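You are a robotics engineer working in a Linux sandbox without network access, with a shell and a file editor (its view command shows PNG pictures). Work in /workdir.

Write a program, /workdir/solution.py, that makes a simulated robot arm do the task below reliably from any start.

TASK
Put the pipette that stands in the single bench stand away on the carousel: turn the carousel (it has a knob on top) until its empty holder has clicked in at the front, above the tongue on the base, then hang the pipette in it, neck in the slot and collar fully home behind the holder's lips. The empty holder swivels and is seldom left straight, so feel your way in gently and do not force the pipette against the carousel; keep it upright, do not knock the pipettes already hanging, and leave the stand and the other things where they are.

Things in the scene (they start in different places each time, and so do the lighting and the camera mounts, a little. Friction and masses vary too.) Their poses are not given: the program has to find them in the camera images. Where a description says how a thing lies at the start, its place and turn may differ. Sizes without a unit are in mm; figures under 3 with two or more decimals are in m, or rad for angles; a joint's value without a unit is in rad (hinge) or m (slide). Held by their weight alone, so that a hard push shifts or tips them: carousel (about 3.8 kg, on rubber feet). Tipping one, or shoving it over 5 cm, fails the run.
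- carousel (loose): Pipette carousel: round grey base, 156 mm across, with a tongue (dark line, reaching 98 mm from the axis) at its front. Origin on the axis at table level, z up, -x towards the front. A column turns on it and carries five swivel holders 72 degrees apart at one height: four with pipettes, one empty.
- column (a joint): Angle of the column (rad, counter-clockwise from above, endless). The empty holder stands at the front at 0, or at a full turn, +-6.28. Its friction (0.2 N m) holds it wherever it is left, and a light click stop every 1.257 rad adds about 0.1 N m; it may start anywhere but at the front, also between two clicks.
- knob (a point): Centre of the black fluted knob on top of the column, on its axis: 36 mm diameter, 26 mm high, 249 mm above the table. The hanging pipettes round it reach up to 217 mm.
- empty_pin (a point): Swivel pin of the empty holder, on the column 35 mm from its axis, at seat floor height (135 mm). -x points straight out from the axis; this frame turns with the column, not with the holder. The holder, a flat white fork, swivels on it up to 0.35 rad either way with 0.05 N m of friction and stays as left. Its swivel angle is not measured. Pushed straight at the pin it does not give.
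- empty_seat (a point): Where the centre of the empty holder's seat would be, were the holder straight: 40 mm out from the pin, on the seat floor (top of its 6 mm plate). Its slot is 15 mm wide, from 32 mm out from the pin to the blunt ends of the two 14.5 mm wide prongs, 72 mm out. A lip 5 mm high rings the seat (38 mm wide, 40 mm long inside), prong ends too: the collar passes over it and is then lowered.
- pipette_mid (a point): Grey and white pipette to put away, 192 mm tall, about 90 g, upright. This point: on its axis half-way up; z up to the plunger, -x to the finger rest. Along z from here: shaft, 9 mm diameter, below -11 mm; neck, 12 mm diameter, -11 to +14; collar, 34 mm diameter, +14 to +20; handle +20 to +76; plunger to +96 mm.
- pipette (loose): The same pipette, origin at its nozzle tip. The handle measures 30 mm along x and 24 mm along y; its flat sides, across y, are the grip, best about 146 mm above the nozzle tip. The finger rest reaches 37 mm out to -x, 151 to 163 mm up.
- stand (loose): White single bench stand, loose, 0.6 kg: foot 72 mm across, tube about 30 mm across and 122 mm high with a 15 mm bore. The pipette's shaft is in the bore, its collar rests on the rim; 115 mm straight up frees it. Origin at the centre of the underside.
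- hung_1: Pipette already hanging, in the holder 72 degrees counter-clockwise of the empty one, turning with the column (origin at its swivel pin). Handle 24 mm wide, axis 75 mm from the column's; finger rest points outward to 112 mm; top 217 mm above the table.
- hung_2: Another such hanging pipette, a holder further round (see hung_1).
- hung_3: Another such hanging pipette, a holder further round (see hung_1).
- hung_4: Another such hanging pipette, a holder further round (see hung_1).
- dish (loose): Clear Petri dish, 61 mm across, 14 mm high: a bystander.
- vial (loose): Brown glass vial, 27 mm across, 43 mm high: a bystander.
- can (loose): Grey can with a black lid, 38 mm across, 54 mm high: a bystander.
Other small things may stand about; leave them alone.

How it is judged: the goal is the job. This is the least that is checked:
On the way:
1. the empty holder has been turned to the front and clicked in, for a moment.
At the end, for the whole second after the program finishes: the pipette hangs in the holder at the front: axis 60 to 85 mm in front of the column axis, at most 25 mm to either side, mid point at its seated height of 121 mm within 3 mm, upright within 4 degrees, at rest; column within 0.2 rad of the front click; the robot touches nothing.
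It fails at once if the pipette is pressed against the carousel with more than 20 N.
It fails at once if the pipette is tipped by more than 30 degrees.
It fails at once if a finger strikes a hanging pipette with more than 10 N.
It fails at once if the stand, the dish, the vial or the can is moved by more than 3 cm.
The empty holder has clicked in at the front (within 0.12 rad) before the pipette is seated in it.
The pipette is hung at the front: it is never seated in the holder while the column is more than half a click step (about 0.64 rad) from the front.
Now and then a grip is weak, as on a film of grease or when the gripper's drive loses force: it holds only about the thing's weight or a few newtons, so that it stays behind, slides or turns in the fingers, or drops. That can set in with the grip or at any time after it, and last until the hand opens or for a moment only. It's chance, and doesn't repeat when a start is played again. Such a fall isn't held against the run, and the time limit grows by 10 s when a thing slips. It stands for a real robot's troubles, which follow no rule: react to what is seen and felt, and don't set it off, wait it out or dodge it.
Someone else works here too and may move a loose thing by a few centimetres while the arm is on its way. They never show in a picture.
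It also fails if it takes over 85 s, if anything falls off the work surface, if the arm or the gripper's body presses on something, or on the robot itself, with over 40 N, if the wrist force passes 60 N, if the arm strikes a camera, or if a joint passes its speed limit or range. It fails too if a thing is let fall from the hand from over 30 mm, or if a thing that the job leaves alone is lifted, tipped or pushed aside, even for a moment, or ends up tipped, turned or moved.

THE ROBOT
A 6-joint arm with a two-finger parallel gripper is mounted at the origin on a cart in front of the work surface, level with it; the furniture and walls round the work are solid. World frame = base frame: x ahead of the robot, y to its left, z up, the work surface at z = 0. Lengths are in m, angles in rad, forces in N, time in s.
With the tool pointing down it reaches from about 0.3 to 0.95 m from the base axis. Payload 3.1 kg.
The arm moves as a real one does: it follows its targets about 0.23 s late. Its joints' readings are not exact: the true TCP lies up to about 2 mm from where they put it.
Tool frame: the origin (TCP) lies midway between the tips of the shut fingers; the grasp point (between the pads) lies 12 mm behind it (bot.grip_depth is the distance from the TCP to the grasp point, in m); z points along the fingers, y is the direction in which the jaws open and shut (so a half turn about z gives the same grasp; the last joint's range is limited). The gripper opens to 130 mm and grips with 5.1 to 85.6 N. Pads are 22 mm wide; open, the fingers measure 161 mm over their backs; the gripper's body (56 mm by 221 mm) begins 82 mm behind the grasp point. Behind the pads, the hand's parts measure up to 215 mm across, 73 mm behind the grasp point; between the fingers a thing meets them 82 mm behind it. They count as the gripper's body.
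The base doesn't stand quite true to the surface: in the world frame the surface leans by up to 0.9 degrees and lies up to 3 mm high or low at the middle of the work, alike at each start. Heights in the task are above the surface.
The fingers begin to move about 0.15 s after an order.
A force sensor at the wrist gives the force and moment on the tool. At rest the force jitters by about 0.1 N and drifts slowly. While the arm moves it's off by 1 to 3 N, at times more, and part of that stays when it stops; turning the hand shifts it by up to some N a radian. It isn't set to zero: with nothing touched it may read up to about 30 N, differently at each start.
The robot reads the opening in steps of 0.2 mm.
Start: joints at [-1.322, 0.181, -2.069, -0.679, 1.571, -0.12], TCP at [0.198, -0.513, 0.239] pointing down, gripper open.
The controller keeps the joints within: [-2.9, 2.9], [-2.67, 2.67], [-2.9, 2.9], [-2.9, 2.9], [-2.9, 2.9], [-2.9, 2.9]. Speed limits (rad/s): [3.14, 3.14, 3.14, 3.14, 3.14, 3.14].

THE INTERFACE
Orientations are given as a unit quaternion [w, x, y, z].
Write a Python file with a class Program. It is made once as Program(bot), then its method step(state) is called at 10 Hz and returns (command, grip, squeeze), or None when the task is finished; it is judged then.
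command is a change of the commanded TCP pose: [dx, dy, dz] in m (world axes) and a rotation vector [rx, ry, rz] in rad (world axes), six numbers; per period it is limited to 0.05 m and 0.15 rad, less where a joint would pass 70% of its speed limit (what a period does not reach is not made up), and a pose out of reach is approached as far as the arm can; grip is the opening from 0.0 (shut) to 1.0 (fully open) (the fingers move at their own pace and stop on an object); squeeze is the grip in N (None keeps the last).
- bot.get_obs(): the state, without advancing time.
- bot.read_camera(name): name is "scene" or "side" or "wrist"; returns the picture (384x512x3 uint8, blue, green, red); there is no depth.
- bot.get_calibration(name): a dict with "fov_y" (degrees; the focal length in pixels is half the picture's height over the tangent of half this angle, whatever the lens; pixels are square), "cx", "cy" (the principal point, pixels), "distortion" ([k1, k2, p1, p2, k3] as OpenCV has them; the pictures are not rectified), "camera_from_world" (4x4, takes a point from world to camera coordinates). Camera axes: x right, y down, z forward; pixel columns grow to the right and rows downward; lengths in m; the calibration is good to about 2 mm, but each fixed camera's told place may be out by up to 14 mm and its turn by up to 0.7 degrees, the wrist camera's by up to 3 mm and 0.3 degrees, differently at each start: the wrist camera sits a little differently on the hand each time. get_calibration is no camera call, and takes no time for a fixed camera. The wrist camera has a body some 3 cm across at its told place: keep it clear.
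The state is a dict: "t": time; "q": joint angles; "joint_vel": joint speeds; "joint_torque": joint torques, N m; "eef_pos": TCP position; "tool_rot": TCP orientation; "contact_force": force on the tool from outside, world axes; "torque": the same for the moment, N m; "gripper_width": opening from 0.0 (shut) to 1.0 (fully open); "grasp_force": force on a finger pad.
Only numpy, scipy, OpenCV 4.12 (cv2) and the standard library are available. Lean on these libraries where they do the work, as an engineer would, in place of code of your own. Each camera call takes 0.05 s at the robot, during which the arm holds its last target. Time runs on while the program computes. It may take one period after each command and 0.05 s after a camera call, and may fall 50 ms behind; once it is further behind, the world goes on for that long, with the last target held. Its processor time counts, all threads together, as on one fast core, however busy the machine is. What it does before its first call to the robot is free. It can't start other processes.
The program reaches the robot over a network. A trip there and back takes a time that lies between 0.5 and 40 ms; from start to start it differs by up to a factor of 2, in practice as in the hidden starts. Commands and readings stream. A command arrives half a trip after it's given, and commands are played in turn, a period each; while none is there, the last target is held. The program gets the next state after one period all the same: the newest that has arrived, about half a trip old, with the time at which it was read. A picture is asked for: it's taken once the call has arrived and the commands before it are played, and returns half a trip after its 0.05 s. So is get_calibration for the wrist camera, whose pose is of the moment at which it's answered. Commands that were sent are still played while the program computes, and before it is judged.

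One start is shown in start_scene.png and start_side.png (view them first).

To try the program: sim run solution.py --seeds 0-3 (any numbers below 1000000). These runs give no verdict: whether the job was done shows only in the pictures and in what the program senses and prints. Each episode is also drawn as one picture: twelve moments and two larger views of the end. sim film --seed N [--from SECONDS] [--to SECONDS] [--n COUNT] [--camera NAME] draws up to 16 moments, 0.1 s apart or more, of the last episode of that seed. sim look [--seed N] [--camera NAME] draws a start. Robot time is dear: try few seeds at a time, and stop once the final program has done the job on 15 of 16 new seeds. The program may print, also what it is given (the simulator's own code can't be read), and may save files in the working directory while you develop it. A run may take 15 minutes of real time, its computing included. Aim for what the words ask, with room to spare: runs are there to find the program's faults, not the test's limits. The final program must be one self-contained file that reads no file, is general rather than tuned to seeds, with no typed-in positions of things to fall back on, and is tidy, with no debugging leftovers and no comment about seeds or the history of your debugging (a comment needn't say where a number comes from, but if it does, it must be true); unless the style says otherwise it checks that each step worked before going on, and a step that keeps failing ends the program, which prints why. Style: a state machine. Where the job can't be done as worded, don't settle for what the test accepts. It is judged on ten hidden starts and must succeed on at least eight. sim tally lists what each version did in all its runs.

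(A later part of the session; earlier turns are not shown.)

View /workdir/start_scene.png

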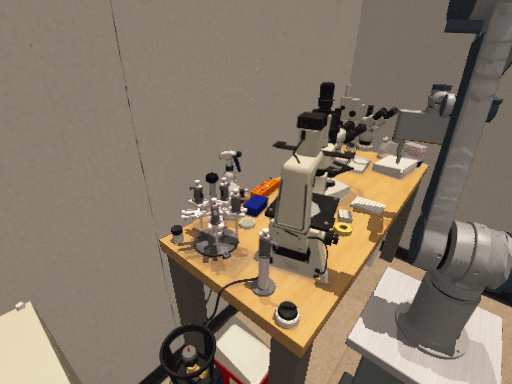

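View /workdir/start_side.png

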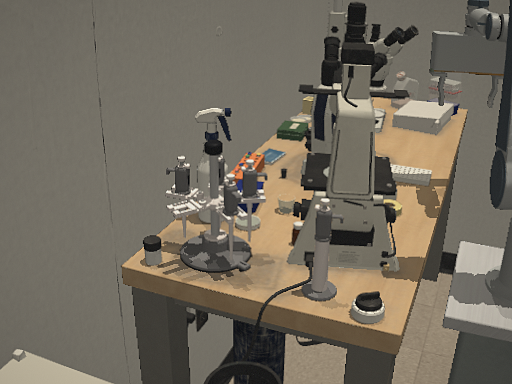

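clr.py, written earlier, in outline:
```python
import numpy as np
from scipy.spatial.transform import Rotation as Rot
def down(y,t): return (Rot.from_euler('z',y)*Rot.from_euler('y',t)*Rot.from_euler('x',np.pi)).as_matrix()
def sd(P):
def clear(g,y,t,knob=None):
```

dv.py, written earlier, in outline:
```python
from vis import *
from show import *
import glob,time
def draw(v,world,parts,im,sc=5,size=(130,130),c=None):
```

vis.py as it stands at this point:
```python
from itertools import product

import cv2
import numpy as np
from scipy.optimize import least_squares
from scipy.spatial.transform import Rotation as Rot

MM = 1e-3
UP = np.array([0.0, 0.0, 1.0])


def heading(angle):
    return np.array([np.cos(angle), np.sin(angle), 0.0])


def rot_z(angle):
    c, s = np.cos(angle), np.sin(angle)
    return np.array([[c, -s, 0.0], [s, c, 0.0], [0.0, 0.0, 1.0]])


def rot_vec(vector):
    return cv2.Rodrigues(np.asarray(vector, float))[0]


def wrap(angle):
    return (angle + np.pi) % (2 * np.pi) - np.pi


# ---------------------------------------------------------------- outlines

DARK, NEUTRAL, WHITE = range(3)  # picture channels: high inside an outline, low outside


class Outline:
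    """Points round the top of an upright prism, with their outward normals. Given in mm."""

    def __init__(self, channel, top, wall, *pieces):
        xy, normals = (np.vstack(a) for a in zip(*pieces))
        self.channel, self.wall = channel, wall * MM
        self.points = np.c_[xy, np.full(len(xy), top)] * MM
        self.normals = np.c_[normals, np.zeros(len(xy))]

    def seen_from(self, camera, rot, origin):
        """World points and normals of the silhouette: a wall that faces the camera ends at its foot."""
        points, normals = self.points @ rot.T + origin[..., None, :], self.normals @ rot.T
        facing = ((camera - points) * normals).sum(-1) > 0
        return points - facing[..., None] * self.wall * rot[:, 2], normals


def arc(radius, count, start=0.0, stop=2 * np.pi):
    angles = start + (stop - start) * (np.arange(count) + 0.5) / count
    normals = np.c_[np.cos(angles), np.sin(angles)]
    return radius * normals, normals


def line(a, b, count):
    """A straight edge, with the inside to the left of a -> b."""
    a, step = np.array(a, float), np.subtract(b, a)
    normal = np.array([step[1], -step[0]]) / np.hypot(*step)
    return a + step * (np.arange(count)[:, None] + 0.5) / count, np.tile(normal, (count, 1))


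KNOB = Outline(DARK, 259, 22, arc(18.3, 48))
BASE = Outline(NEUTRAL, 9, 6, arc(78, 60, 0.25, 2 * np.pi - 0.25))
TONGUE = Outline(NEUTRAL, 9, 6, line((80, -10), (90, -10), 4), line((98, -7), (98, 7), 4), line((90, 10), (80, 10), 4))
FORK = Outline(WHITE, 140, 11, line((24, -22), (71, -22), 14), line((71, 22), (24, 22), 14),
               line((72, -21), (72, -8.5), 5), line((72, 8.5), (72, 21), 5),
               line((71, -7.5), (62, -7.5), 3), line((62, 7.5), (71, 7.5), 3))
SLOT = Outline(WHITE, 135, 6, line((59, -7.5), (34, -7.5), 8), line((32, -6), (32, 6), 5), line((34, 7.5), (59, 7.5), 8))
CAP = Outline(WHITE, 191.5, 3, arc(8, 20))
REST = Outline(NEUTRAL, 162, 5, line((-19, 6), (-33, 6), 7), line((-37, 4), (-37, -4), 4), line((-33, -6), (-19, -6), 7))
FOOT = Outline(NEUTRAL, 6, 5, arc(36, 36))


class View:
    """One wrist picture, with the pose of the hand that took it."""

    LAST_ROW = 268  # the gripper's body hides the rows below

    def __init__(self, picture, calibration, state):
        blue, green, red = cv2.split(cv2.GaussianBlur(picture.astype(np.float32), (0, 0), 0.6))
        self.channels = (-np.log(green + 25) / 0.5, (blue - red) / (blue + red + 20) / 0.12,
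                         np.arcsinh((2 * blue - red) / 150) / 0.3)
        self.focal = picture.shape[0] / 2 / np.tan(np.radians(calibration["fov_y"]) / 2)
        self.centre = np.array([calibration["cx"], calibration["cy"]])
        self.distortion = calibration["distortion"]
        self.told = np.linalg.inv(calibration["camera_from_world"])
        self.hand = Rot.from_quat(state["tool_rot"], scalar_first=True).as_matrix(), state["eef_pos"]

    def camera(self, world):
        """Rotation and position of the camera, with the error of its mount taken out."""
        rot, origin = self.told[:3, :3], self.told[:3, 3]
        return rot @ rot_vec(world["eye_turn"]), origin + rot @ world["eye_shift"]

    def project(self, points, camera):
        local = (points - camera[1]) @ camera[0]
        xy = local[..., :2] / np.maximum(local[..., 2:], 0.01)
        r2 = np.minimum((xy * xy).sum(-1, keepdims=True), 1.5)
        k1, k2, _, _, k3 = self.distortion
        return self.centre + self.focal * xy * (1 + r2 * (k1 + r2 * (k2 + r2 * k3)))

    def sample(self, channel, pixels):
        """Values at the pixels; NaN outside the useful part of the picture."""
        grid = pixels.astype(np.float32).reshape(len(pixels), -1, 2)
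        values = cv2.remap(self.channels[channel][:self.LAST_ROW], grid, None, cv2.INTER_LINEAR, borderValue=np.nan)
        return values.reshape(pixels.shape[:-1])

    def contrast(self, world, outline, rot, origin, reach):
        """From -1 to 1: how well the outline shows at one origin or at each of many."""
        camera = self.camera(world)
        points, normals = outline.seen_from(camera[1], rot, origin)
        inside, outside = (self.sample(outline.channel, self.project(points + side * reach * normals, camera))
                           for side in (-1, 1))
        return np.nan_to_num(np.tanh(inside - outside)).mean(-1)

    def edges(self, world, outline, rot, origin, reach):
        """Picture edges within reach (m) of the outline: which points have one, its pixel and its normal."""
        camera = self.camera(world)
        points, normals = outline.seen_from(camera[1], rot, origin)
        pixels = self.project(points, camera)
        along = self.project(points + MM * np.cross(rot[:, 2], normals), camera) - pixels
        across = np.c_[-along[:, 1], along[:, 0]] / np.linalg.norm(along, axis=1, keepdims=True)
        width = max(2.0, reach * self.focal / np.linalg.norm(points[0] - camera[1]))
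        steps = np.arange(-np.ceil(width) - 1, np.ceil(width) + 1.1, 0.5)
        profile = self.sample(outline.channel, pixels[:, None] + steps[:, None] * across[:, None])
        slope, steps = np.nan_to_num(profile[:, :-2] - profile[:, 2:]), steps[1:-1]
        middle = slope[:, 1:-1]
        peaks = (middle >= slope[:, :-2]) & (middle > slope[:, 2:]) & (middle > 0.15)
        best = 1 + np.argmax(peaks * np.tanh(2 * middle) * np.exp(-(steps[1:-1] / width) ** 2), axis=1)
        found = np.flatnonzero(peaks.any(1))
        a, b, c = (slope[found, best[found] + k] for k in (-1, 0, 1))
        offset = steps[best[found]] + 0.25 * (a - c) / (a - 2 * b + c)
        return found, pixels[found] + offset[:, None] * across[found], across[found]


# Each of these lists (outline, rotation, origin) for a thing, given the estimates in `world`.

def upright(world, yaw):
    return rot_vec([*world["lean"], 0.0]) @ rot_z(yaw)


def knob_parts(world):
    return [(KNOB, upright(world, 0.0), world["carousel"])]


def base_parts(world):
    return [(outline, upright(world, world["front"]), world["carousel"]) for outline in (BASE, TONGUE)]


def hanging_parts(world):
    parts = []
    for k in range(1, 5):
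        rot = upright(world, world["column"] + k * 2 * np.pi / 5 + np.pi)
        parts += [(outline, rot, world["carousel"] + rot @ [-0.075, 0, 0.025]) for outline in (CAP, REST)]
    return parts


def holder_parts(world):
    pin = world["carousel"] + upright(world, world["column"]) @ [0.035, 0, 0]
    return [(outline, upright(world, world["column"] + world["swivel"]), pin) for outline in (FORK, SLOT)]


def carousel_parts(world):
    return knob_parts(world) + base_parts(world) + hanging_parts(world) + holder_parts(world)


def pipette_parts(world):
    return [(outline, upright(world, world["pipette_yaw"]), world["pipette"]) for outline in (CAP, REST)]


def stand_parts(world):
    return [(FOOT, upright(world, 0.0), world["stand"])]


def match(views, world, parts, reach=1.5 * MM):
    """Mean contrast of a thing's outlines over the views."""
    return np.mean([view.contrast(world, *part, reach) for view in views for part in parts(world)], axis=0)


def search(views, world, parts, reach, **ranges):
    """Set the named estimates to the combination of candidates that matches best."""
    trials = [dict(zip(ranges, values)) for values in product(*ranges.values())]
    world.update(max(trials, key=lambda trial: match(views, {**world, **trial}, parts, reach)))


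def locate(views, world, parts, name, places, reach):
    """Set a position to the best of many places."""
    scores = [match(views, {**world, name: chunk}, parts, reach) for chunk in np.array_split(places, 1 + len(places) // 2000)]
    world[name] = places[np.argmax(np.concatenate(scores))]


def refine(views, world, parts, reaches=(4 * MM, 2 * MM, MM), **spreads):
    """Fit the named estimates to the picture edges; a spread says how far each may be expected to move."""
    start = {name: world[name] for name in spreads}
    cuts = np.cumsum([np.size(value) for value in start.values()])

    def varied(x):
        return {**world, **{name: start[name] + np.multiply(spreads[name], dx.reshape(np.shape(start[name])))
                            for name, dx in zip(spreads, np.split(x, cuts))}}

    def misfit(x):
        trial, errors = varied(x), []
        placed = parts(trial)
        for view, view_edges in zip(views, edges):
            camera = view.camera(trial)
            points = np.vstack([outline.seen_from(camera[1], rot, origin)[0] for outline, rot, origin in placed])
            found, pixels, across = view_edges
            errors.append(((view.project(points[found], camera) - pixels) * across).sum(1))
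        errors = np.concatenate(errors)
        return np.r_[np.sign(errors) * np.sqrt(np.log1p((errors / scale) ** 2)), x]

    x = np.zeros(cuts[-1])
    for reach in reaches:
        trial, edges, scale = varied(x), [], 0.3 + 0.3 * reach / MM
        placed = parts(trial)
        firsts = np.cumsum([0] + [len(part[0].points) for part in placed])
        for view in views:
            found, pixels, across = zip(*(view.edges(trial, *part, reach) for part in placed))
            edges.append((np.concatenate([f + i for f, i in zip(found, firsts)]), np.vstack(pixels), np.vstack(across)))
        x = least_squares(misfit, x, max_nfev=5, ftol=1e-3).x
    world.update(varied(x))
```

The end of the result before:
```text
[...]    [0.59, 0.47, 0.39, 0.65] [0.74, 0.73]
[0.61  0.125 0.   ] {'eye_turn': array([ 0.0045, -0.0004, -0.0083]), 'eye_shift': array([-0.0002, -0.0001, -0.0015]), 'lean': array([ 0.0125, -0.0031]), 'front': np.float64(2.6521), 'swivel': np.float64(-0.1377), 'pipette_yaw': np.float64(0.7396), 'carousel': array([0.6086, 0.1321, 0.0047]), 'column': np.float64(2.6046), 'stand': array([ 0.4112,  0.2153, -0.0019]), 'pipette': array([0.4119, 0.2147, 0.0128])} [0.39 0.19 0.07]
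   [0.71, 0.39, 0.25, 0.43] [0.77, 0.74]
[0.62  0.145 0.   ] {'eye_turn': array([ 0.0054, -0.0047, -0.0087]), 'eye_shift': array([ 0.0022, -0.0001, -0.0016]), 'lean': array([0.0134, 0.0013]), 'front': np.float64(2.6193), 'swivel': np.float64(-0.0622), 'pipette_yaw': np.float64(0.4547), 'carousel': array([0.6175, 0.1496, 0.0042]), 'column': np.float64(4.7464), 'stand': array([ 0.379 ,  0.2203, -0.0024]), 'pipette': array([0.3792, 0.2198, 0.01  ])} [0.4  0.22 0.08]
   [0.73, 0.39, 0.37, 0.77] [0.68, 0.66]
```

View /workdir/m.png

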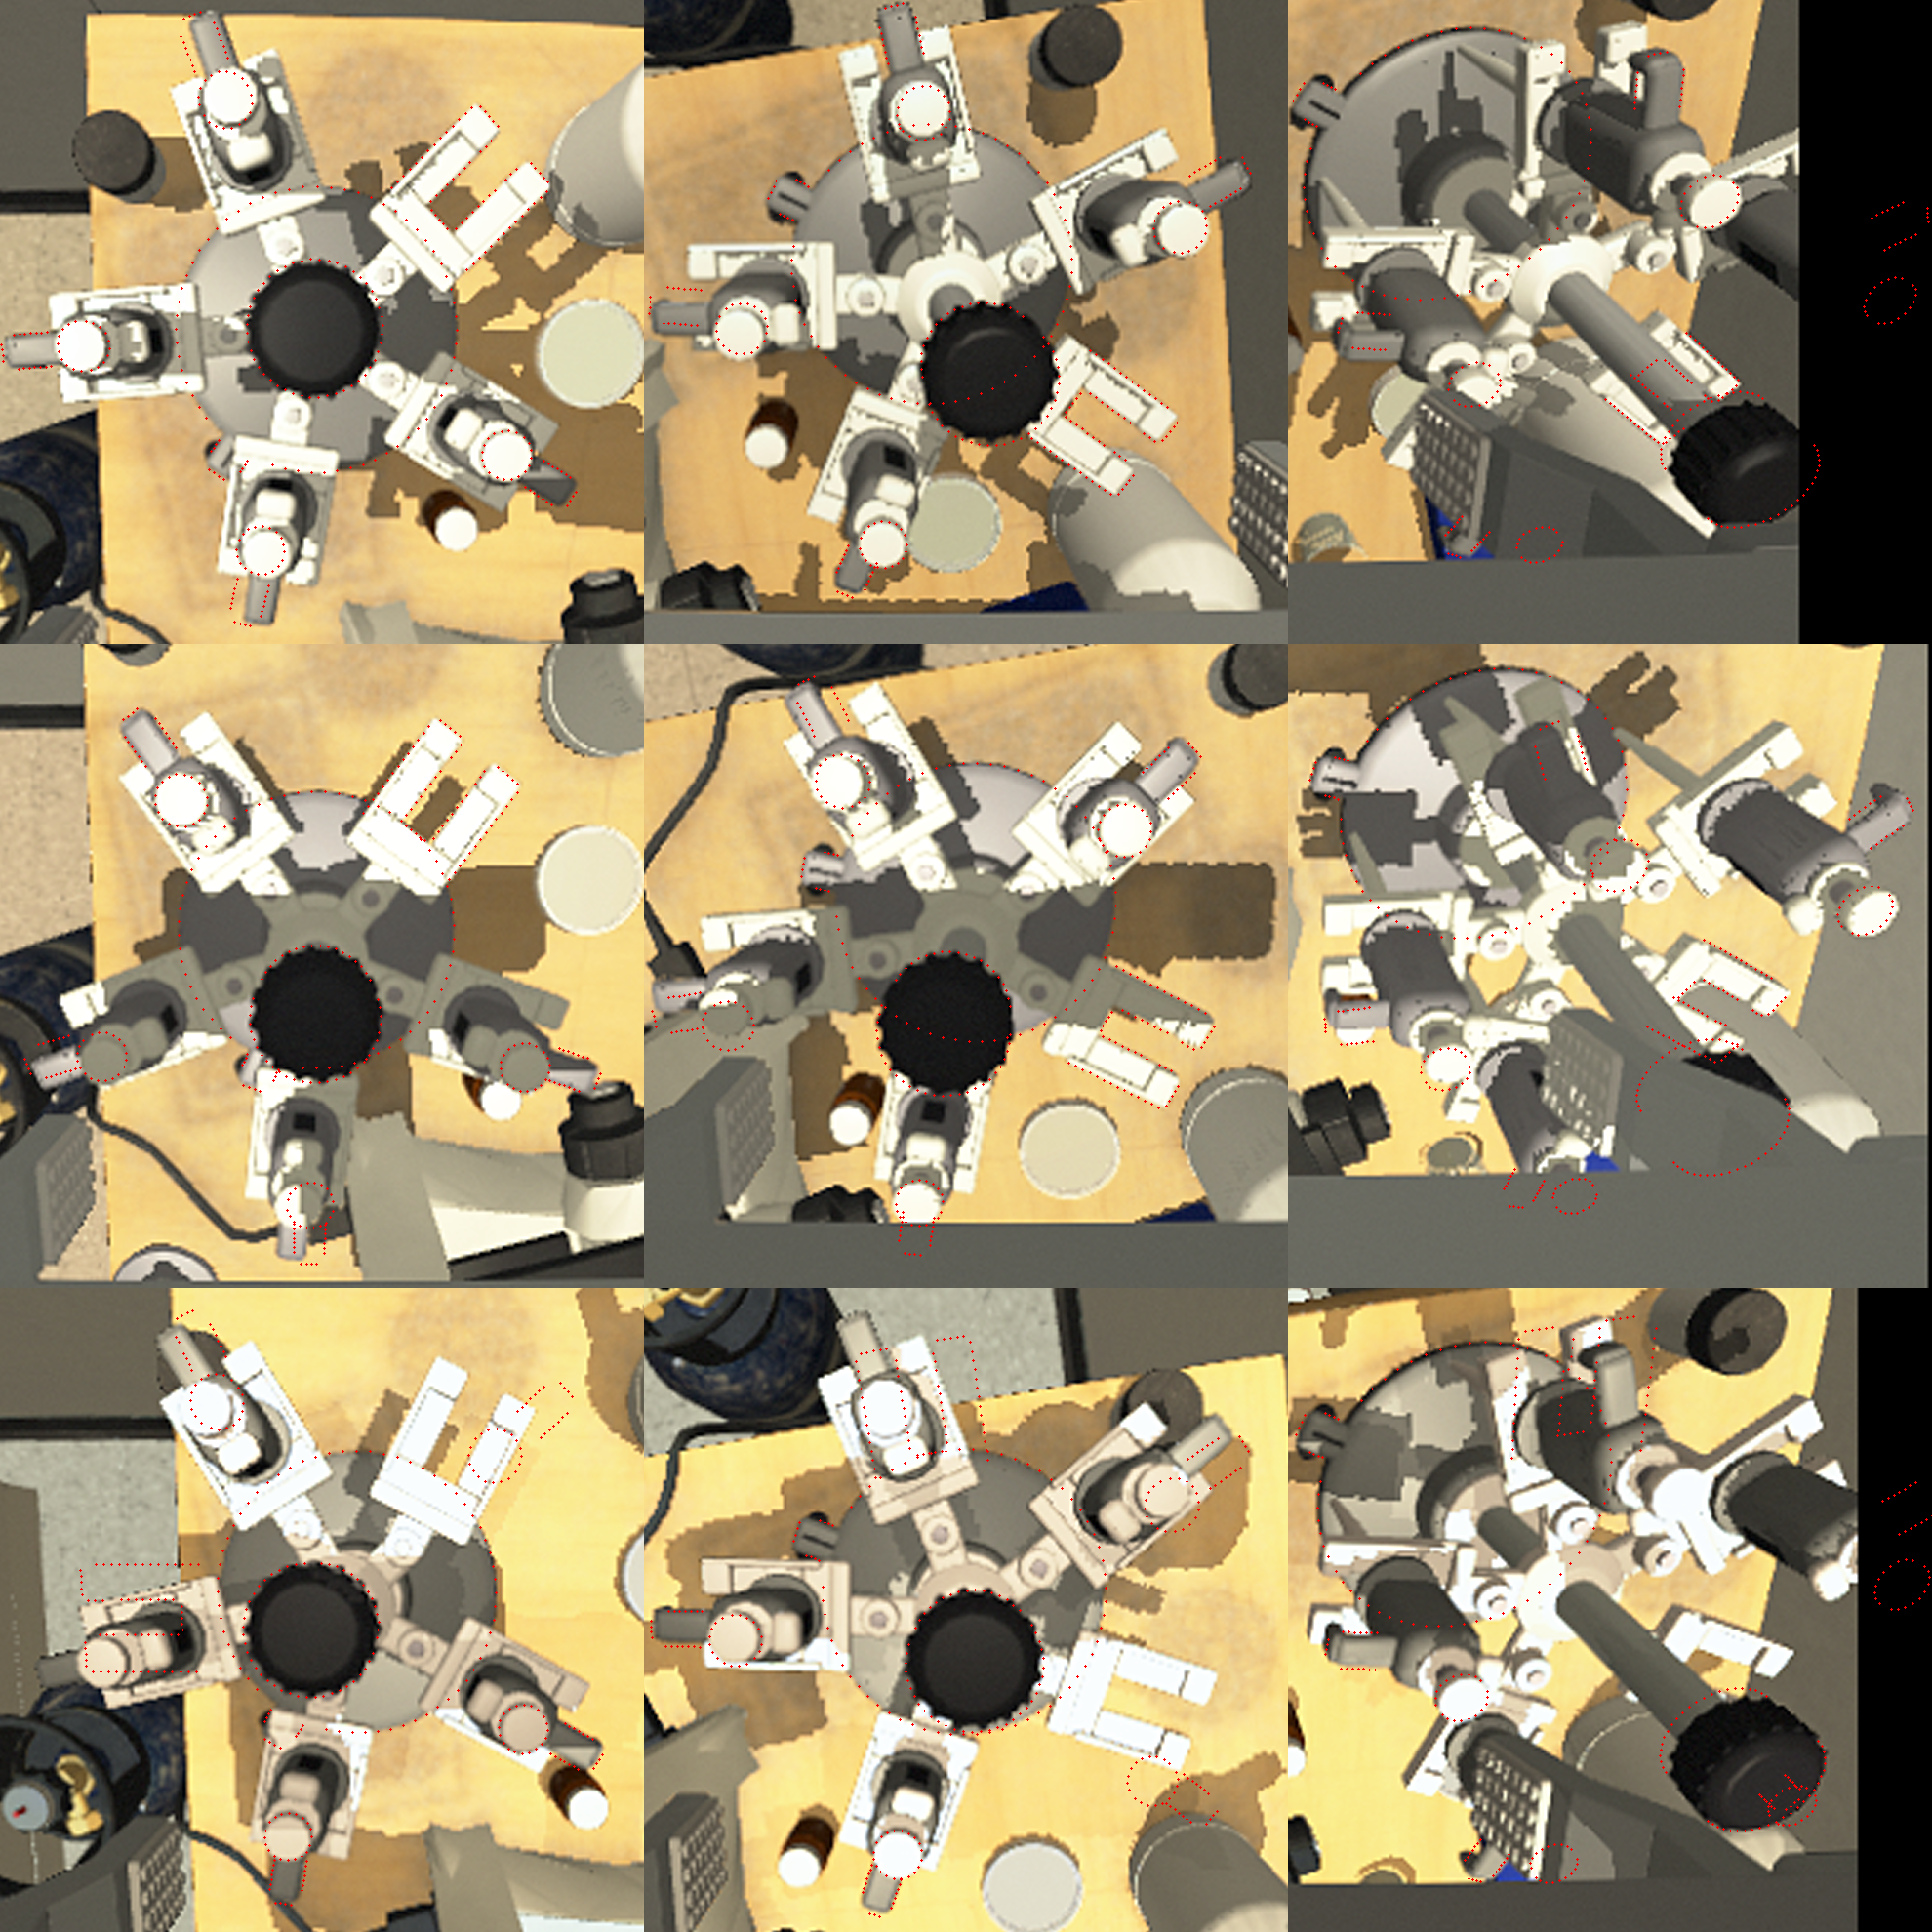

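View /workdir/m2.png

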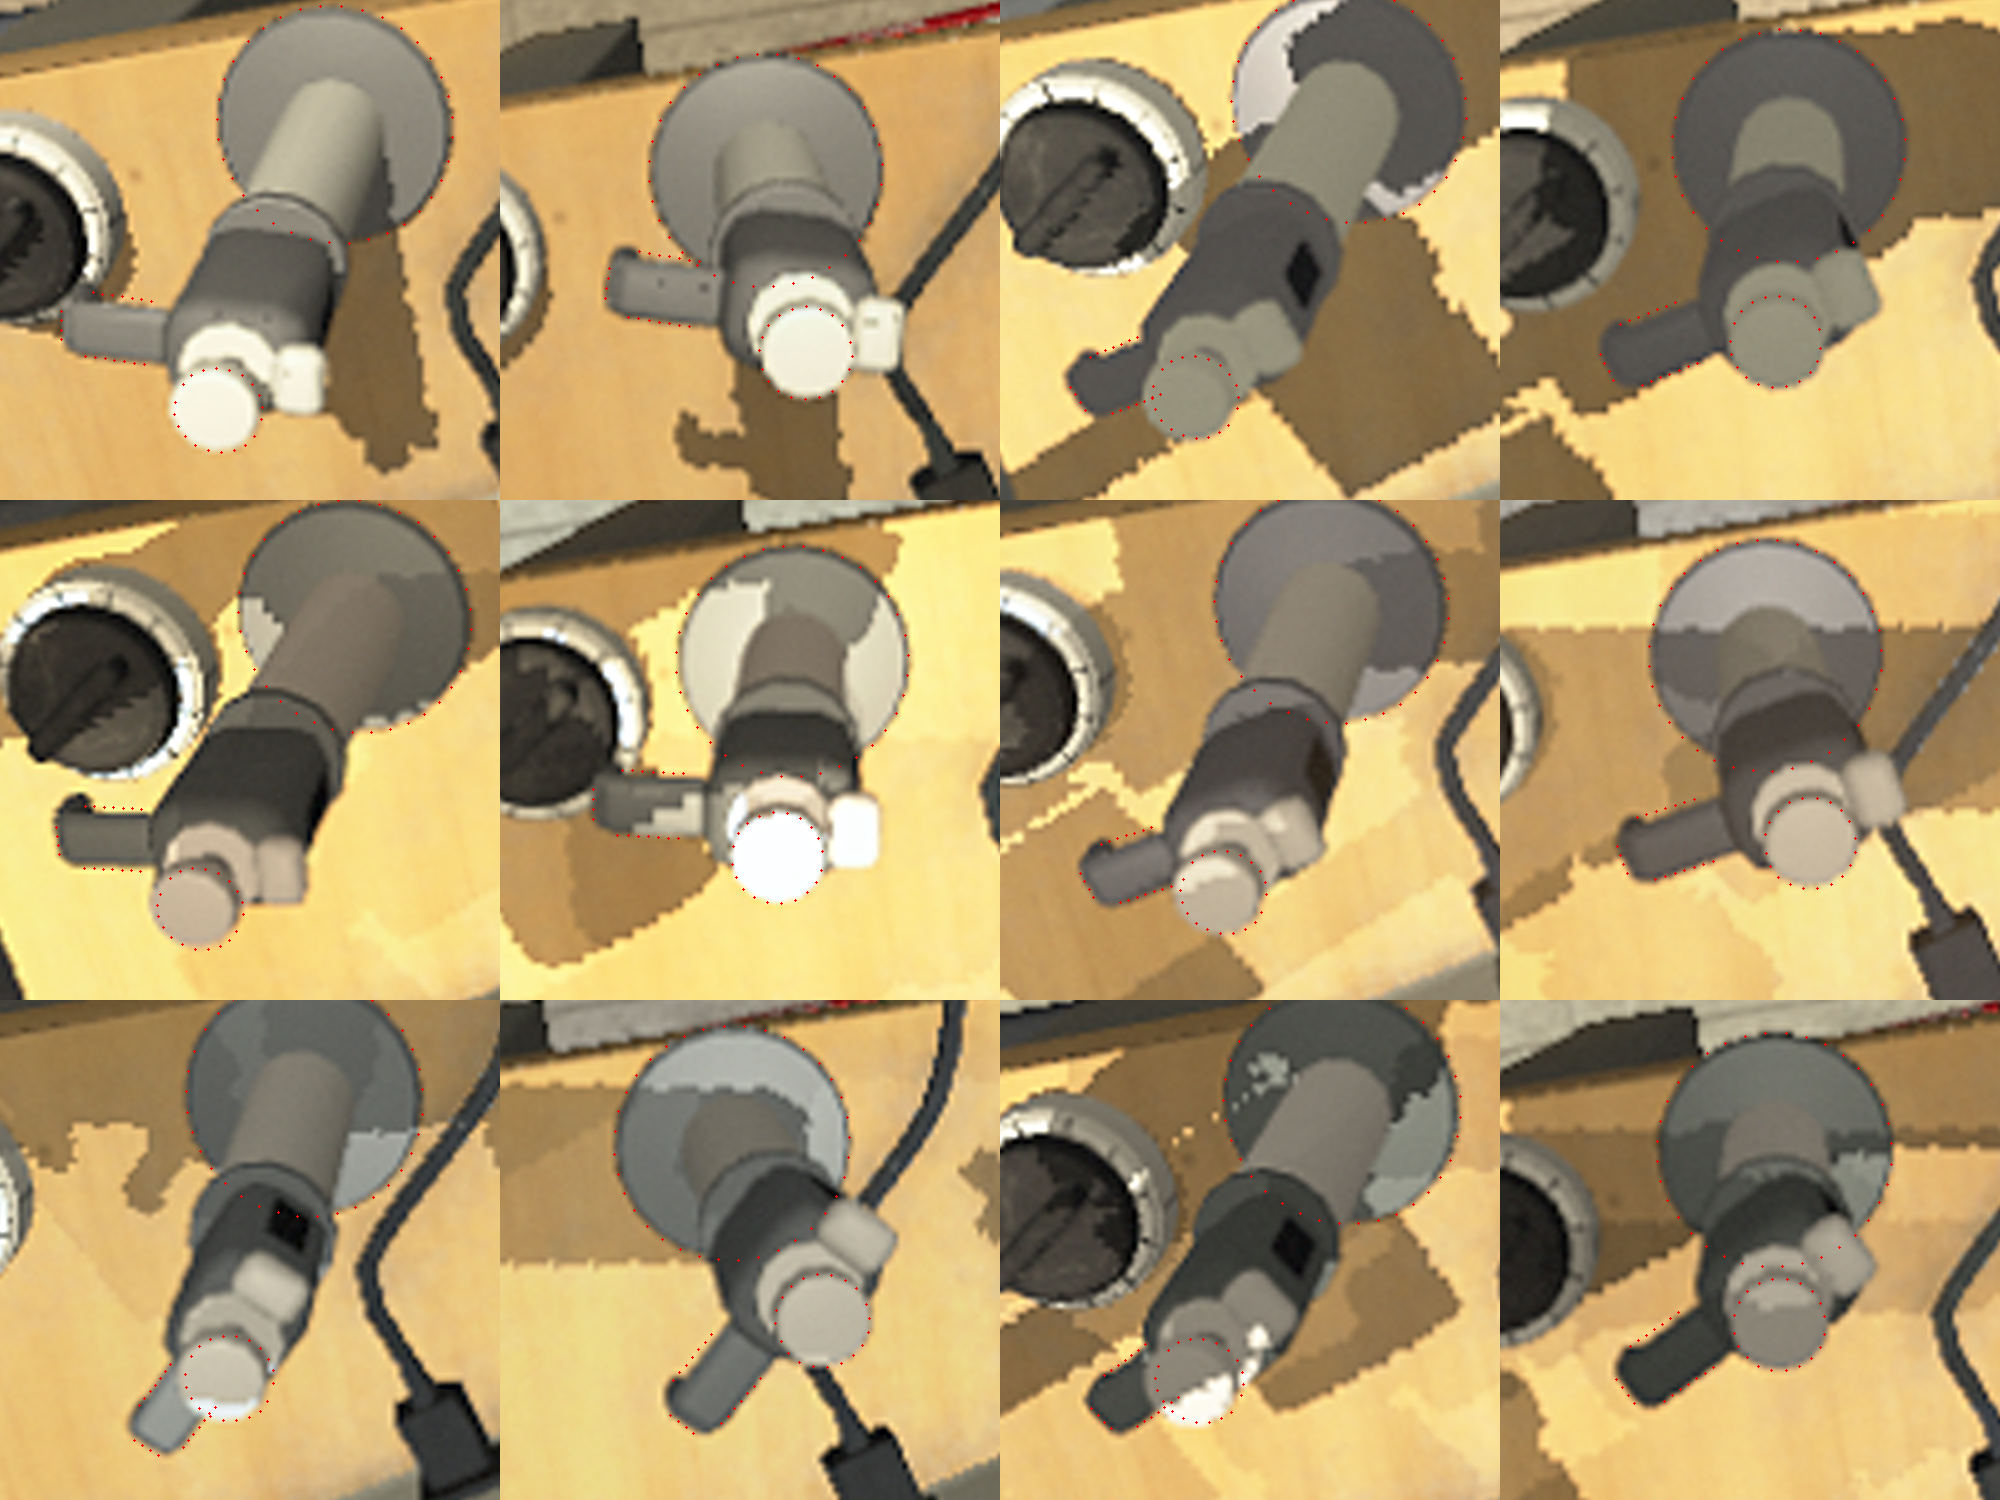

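```bash
cd /workdir; cat > clr2.py <<'E'
from clr import *
import sys
def box(xs,ys,zs): return np.array([[x,y,z] for x in xs for y in ys for z in zs])
L=np.linspace
def hand(op):
    h=op/2
    return np.vstack([box((-.028,-.009,.009,.028),L(-.111,.111,17),[-.0935]),box((-.028,.028),L(-.111,.111,17),L(-.11,-.19,5)),box((-.014,.014),[s*(h+d) for s in(-1,1) for d in (0,.014,.028,.042)],[-.0845]),box((-.012,.012),[s*(h+d) for s in(-1,1) for d in (0,.0155)],L(0,-.075,6))])
HP=hand(.036)
def cyl(P,c,r,top):
    d=np.c_[np.hypot(*(P[:,:2]-c).T)-r,P[:,2]-top];return (np.linalg.norm(np.maximum(d,0),axis=1)+np.minimum(d.max(1),0)).min()
u=lambda a:np.array([np.cos(a),np.sin(a)])
def car(g,y,t,c,fr):
    R=down(y,t);P=g+.0115*R[:,2]+HP@R.T
    d=[cyl(P[P[:,2]>.225],c,.019,.262),cyl(P,c,.011,.25)]
    for k in (1,-1):
        a=fr+k*1.2566;d+=[cyl(P,c+u(a)*.075,.017,.206),cyl(P,c+u(a)*.075,.009,.217),cyl(P,c+u(a)*.104,.009,.188)]
    return min(d)
if __name__=='__main__':
  for gh in (.146,.158):
   for c,fr in (((.6507,.1218),2.52),((.601,.119),2.75),((.615,.10),2.52),((.6175,.15),2.62),((.6,.1),2.9),((.59,.08),2.75)):
    for sw in (-.3,0,.3):
      c=np.array(c);s=c+.035*u(fr)+.04*u(fr+sw);g=np.r_[s,.025+gh]
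      res=[(min(clear(g,np.radians(y),np.radians(t)),2*car(g,np.radians(y),np.radians(t),c,fr)),y,t) for y in range(50,125,5) for t in range(15,56,5)]
      v,y,t=max(res);y_,t_=np.radians([y,t])
      g2=np.r_[s+.045*u(fr+sw),g[2]+.033]
      print(gh,c,fr,sw,'best',y,t,'mic %d car %d pre %d'%(1000*clear(g,y_,t_),1000*car(g,y_,t_,c,fr),1000*clear(g2,y_,t_)),[(t,)+tuple(int(k*a) for k,a in zip((1000,1),max(r for r in res if r[2]==t))) for t in (25,30,35,40,45)])
E
python3 clr2.py
```

```text
0.146 [0.6507 0.1218] 2.52 -0.3 best 100 55 mic 66 car 27 pre 103 [(25, 38, 85), (30, 45, 90), (35, 47, 90), (40, 48, 95), (45, 52, 95)]
0.146 [0.6507 0.1218] 2.52 0 best 95 50 mic 60 car 28 pre 87 [(25, 39, 85), (30, 37, 85), (35, 43, 90), (40, 48, 90), (45, 48, 95)]
0.146 [0.6507 0.1218] 2.52 0.3 best 95 50 mic 48 car 20 pre 65 [(25, 33, 85), (30, 30, 85), (35, 34, 90), (40, 34, 90), (45, 36, 90)]
0.146 [0.601 0.119] 2.75 -0.3 best 100 55 mic 34 car 22 pre 79 [(25, 28, 80), (30, 20, 70), (35, 19, 90), (40, 26, 90), (45, 24, 90)]
0.146 [0.601 0.119] 2.75 0 best 95 50 mic 25 car 14 pre 66 [(25, 21, 85), (30, 21, 80), (35, 15, 90), (40, 19, 90), (45, 16, 90)]
0.146 [0.601 0.119] 2.75 0.3 best 85 30 mic 21 car 8 pre 41 [(25, 13, 90), (30, 17, 85), (35, 12, 90), (40, 13, 90), (45, 9, 90)]
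0.146 [0.615 0.1  ] 2.52 -0.3 best 90 55 mic 69 car 24 pre 110 [(25, 31, 80), (30, 29, 80), (35, 36, 85), (40, 41, 85), (45, 41, 90)]
0.146 [0.615 0.1  ] 2.52 0 best 90 50 mic 43 car 22 pre 78 [(25, 29, 75), (30, 28, 80), (35, 29, 85), (40, 36, 85), (45, 36, 85)]
0.146 [0.615 0.1  ] 2.52 0.3 best 90 50 mic 32 car 15 pre 62 [(25, 20, 80), (30, 22, 80), (35, 23, 85), (40, 23, 85), (45, 21, 85)]
0.146 [0.6175 0.15  ] 2.62 -0.3 best 105 55 mic 60 car 26 pre 102 [(25, 30, 85), (30, 38, 90), (35, 42, 90), (40, 45, 95), (45, 48, 100)]
0.146 [0.6175 0.15  ] 2.62 0 best 100 55 mic 64 car 26 pre 98 [(25, 31, 85), (30, 30, 90), (35, 37, 90), (40, 39, 95), (45, 45, 95)]
0.146 [0.6175 0.15  ] 2.62 0.3 best 105 55 mic 41 car 25 pre 68 [(25, 20, 85), (30, 23, 90), (35, 29, 90), (40, 29, 95), (45, 34, 95)]
0.146 [0.6 0.1] 2.9 -0.3 best 80 30 mic 27 car 10 pre 53 [(25, 19, 85), (30, 20, 80), (35, 11, 85), (40, 6, 90), (45, 13, 90)]
0.146 [0.6 0.1] 2.9 0 best 85 30 mic 18 car 9 pre 31 [(25, 9, 90), (30, 18, 85), (35, 10, 85), (40, 1, 85), (45, 0, 90)]
0.146 [0.6 0.1] 2.9 0.3 best 85 35 mic 16 car 5 pre 17 [(25, 2, 95), (30, 7, 90), (35, 10, 85), (40, -1, 75), (45, 0, 75)]
0.146 [0.59 0.08] 2.75 -0.3 best 90 55 mic 25 car 11 pre 71 [(25, 16, 85), (30, 20, 70), (35, 13, 85), (40, 15, 85), (45, 15, 85)]
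0.146 [0.59 0.08] 2.75 0 best 80 30 mic 19 car 10 pre 33 [(25, 8, 80), (30, 19, 80), (35, 12, 85), (40, 7, 90), (45, 10, 85)]
0.146 [0.59 0.08] 2.75 0.3 best 80 35 mic 15 car 5 pre 18 [(25, -1, 85), (30, 4, 80), (35, 10, 80), (40, 2, 85), (45, 6, 85)]
0.158 [0.6507 0.1218] 2.52 -0.3 best 100 55 mic 69 car 27 pre 109 [(25, 46, 90), (30, 49, 90), (35, 49, 90), (40, 52, 95), (45, 52, 95)]
0.158 [0.6507 0.1218] 2.52 0 best 95 55 mic 78 car 29 pre 107 [(25, 49, 85), (30, 54, 85), (35, 51, 90), (40, 55, 90), (45, 55, 90)]
0.158 [0.6507 0.1218] 2.52 0.3 best 95 50 mic 53 car 26 pre 74 [(25, 37, 85), (30, 50, 85), (35, 45, 85), (40, 51, 90), (45, 49, 90)]
0.158 [0.601 0.119] 2.75 -0.3 best 95 55 mic 53 car 21 pre 98 [(25, 37, 80), (30, 36, 85), (35, 35, 85), (40, 36, 90), (45, 37, 90)]
0.158 [0.601 0.119] 2.75 0 best 95 55 mic 43 car 18 pre 83 [(25, 29, 85), (30, 34, 85), (35, 35, 85), (40, 30, 90), (45, 29, 90)]
0.158 [0.601 0.119] 2.75 0.3 best 85 35 mic 33 car 16 pre 52 [(25, 20, 90), (30, 25, 90), (35, 33, 85), (40, 25, 90), (45, 24, 90)]
0.158 [0.615 0.1  ] 2.52 -0.3 best 95 55 mic 54 car 26 pre 101 [(25, 38, 75), (30, 41, 80), (35, 46, 85), (40, 46, 85), (45, 49, 90)]
0.158 [0.615 0.1  ] 2.52 0 best 90 55 mic 64 car 27 pre 95 [(25, 29, 75), (30, 45, 75), (35, 42, 80), (40, 46, 85), (45, 50, 85)]
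0.158 [0.615 0.1  ] 2.52 0.3 best 90 55 mic 52 car 20 pre 73 [(25, 23, 90), (30, 35, 80), (35, 37, 80), (40, 39, 85), (45, 39, 85)]
0.158 [0.6175 0.15  ] 2.62 -0.3 best 105 55 mic 63 car 26 pre 108 [(25, 41, 85), (30, 45, 90), (35, 45, 95), (40, 49, 95), (45, 52, 100)]
0.158 [0.6175 0.15  ] 2.62 0 best 100 55 mic 68 car 28 pre 105 [(25, 42, 85), (30, 47, 85), (35, 49, 90), (40, 48, 90), (45, 54, 95)]
0.158 [0.6175 0.15  ] 2.62 0.3 best 100 55 mic 56 car 25 pre 86 [(25, 30, 90), (30, 37, 85), (35, 41, 90), (40, 42, 90), (45, 47, 95)]
0.158 [0.6 0.1] 2.9 -0.3 best 85 30 mic 32 car 17 pre 56 [(25, 22, 85), (30, 32, 85), (35, 30, 85), (40, 24, 85), (45, 20, 90)]
0.158 [0.6 0.1] 2.9 0 best 85 35 mic 28 car 17 pre 43 [(25, 15, 85), (30, 21, 85), (35, 28, 85), (40, 23, 85), (45, 15, 85)]
0.158 [0.6 0.1] 2.9 0.3 best 85 40 mic 23 car 10 pre 27 [(25, 7, 85), (30, 12, 85), (35, 13, 85), (40, 21, 85), (45, 8, 75)]
0.158 [0.59 0.08] 2.75 -0.3 best 90 55 mic 34 car 17 pre 73 [(25, 16, 85), (30, 25, 80), (35, 32, 80), (40, 30, 85), (45, 27, 85)]
0.158 [0.59 0.08] 2.75 0 best 75 35 mic 28 car 15 pre 48 [(25, 8, 80), (30, 19, 80), (35, 28, 75), (40, 25, 80), (45, 18, 85)]
0.158 [0.59 0.08] 2.75 0.3 best 80 40 mic 22 car 10 pre 30 [(25, 1, 80), (30, 9, 75), (35, 15, 80), (40, 21, 80), (45, 12, 85)]
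```

```bash
cd /workdir; python3 - <<'E'
v=open('vis.py').read()
v=v.replace('''from itertools import product

''','')
v=v.replace('''def rot_z(angle):
    c, s = np.cos(angle), np.sin(angle)
    return np.array([[c, -s, 0.0], [s, c, 0.0], [0.0, 0.0, 1.0]])
''','''def rot_z(angle):
    """Rotation about z, or a stack of them."""
    rot = np.zeros(np.shape(angle) + (3, 3))
    rot[..., 0, 0] = rot[..., 1, 1] = np.cos(angle)
    rot[..., 1, 0] = np.sin(angle)
    rot[..., 0, 1], rot[..., 2, 2] = -rot[..., 1, 0], 1.0
    return rot
''')
v=v.replace('''        points, normals = self.points @ rot.T + origin[..., None, :], self.normals @ rot.T
        facing = ((camera - points) * normals).sum(-1) > 0
        return points - facing[..., None] * self.wall * rot[:, 2], normals
''','''        points, normals = self.points @ rot.mT + origin[..., None, :], self.normals @ rot.mT
        facing = ((camera - points) * normals).sum(-1) > 0
        return points - facing[..., None] * self.wall * rot[..., None, :, 2], normals
''')
a=v.index('def hanging_parts');b=v.index('def holder_parts');v=v[:a]+v[b:]
v=v.replace(' + hanging_parts(world)','')
a=v.index('def match(');b=v.index('def refine(')
v=v[:a]+'''def match(views, world, parts, reach=1.5 * MM):
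    """Mean contrast of a thing's outlines over the views."""
    scores = [view.contrast(world, *part, reach) for view in views for part in parts(world)]
    return sum(scores) / len(scores)


def search(views, world, parts, reach, **candidates):
    """Set the named estimates to the combination of candidates that matches best."""
    picks = np.indices([len(values) for values in candidates.values()]).reshape(len(candidates), -1)
    trials = {name: values[pick] for (name, values), pick in zip(candidates.items(), picks)}
    best = np.argmax(match(views, {**world, **trials}, parts, reach))
    world.update({name: values[best] for name, values in trials.items()})


def places(centre, reach, step):
    """A level grid of positions round a centre."""
    x, y = np.meshgrid(*(np.arange(-r, r + step / 2, step) for r in np.broadcast_to(reach, 2)))
    return centre + np.c_[x.ravel(), y.ravel(), np.zeros(x.size)]


'''+v[b:]
v=v.replace("line((71, -7.5), (62, -7.5), 3), line((62, 7.5), (71, 7.5), 3))","line((71, -7.5), (62, -7.5), 3), line((62, 7.5), (71, 7.5), 3))")
v=v.replace("line((-19, 6), (-33, 6), 7), line((-37, 4), (-37, -4), 4), line((-33, -6), (-19, -6), 7))","line((-19, 5.5), (-31, 5.5), 7), line((-36.5, 4), (-36.5, -4), 4),\n               line((-31, -5.5), (-19, -5.5), 7))").replace("NEUTRAL, 162, 5","NEUTRAL, 162, 4")
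open('vis.py','w').write(v)
E
cat > cal.py <<'E'
from dv import *
import vis
for f in sorted(glob.glob('data/sv_*')):
    sh=pickle.load(open(f,'rb'))[1];V=[View(s['im'],s['cal'],s['st']) for s in sh]
    w=dict(eye_turn=np.zeros(3),eye_shift=np.zeros(3),lean=np.zeros(2),front=0.,swivel=0.,pipette_yaw=0.)
    t=time.process_time()
    search(V[:1],w,lambda w:knob_parts(w)+base_parts(w)[:1],.005,carousel=places(np.array([.55,.1,0]),(.3,.2),.005))
    refine(V[:4],w,knob_parts,(.008,.004),carousel=[.01,.01,.003])
    search(V[1:3],w,holder_parts,.003,column=np.arange(0,6.28,.04),swivel=np.arange(-.36,.37,.06))
    search([V[0],V[3]],w,lambda w:base_parts(w)[1:],.004,front=np.arange(0,6.28,.04))
    t1=time.process_time()
    search(V[:1],w,lambda w:stand_parts(w)+[(CAP,upright(w,0),w['stand']+[0,0,.012])],.004,stand=places(np.array([.4,.2,0]),(.15,.1),.004))
    refine(V[3:],w,stand_parts,stand=[.01,.01,.002]);w['pipette']=w['stand']+[0,0,.012]
    search(V[3:],w,pipette_parts,.003,pipette_yaw=np.arange(-3.14,3.14,.08))
    w['dz']=np.zeros(4)
    def P(w):
        z=lambda ps,d:[(o,r,t+UP*d) for o,r,t in ps]
        return z(knob_parts(w),w['dz'][0])+z(base_parts(w),w['dz'][1])+holder_parts(w)+stand_parts(w)+pipette_parts(w)[:1]+z(pipette_parts(w)[1:],w['dz'][2])
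    refine(V,w,P,(.004,.002,.001,.001),carousel=.005,front=.1,column=.1,swivel=.1,eye_turn=.003,eye_shift=.002,lean=.01,dz=.01,stand=.005,pipette=.005,pipette_yaw=.1)
    print(' '.join('%s %s'%(k,np.round(v,4)) for k,v in w.items()),t1-t)
    for i,v in enumerate(V):
        w2=dict(w);refine([v],w2,P,(.001,.001),eye_shift=[.003,.003,.003]);print('   view',i,((w2['eye_shift']-w['eye_shift'])*1000).round(2),end='')
    print()
E
OMP_NUM_THREADS=1 python3 cal.py
```

```text
eye_turn [ 0.0023 -0.0023 -0.0143] eye_shift [-0.0001 -0.003  -0.002 ] lean [ 0.0101 -0.0027] front 2.5305 swivel 0.1276 pipette_yaw -0.2776 carousel [0.651  0.122  0.0019] column 5.3928 stand [0.3923 0.2183 0.0017] pipette [0.3934 0.2185 0.0157] dz [-0.002  -0.0004 -0.0018 -0.    ] 0.29553576699999995
   view 0 [ 0.01 -0.02 -0.09]   view 1 [ 0.02  0.04 -0.14]   view 2 [ 0.79  0.66 -0.5 ]   view 3 [-0.26 -0.14  0.28]   view 4 [-0.24 -0.06 -0.38]
eye_turn [ 0.0043  0.003  -0.0101] eye_shift [-0.0006  0.     -0.0011] lean [ 0.0088 -0.0041] front 2.7551 swivel 0.0727 pipette_yaw 0.2791 carousel [0.6014 0.1194 0.0041] column 5.5958 stand [0.3698 0.2119 0.0029] pipette [0.3702 0.2117 0.014 ] dz [-0.0017 -0.0012 -0.003   0.    ] 0.21483143299999985
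   view 0 [ 0.12 -0.02  0.34]   view 1 [-0.07  0.15 -0.62]   view 2 [ 0.51  0.32 -1.53]   view 3 [-0.24 -0.08  0.36]   view 4 [-0.35  0.03 -0.85]
eye_turn [ 0.0032  0.002  -0.014 ] eye_shift [-0.0013  0.0024 -0.002 ] lean [ 0.01   -0.0054] front 2.6189 swivel 0.35 pipette_yaw -0.1405 carousel [0.6275 0.1458 0.0041] column 5.4752 stand [0.3678 0.2103 0.0007] pipette [0.3689 0.2104 0.0143] dz [-0.0011 -0.0018 -0.0041 -0.    ] 0.24574192400000006
   view 0 [-0.01  0.27 -0.96]   view 1 [-0.04  0.48 -1.56]   view 2 [ 0.48  0.45 -1.4 ]   view 3 [-0.18 -0.29  0.55]   view 4 [-0.33 -0.12 -0.27]
eye_turn [ 0.0036  0.0015 -0.0096] eye_shift [-0.0003  0.0003 -0.0034] lean [ 0.0099 -0.005 ] front 2.5269 swivel 0.2159 pipette_yaw 0.2153 carousel [0.6165 0.1008 0.0018] column 5.3716 stand [0.3928 0.2107 0.0024] pipette [0.3944 0.2115 0.0161] dz [-0.0008 -0.0009 -0.003  -0.    ] 0.2481230870000002
   view 0 [-0.07 -0.09  0.09]   view 1 [-0.02  0.02 -0.04]   view 2 [ 0.89  0.41 -0.46]   view 3 [-0.28 -0.13  0.22]   view 4 [-0.56 -0.01 -0.99]
eye_turn [ 0.0059  0.0033 -0.0113] eye_shift [-0.0018  0.0002  0.0007] lean [ 0.0079 -0.006 ] front 2.6593 swivel 0.3646 pipette_yaw 0.7957 carousel [0.6087 0.1319 0.0049] column 3.7985 stand [ 0.4105  0.2153 -0.0006] pipette [0.4112 0.2155 0.017 ] dz [-0.0023 -0.0033 -0.0042  0.    ] 0.210056641
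   view 0 [ 0.21 -0.14  0.43]   view 1 [-0.04  0.05 -2.36]   view 2 [ 0.4   0.03 -0.53]   view 3 [-0.23  0.04  0.07]   view 4 [-0.59 -0.12 -1.16]
eye_turn [ 0.0072 -0.0011 -0.0099] eye_shift [ 0.001   0.0006 -0.0008] lean [ 0.0072 -0.0054] front 2.5956 swivel -0.0552 pipette_yaw 0.4874 carousel [0.6184 0.1493 0.0048] column 4.7427 stand [0.3787 0.2206 0.0023] pipette [0.3804 0.2203 0.0164] dz [-0.0013 -0.0035 -0.0028 -0.    ] 0.21176749999999966
   view 0 [ 0.11 -0.02  0.14]   view 1 [-0.11  0.3  -1.89]   view 2 [0.46 0.25 0.16]   view 3 [-0.26 -0.07  0.09]   view 4 [-0.65 -0.14 -0.9 ]
```

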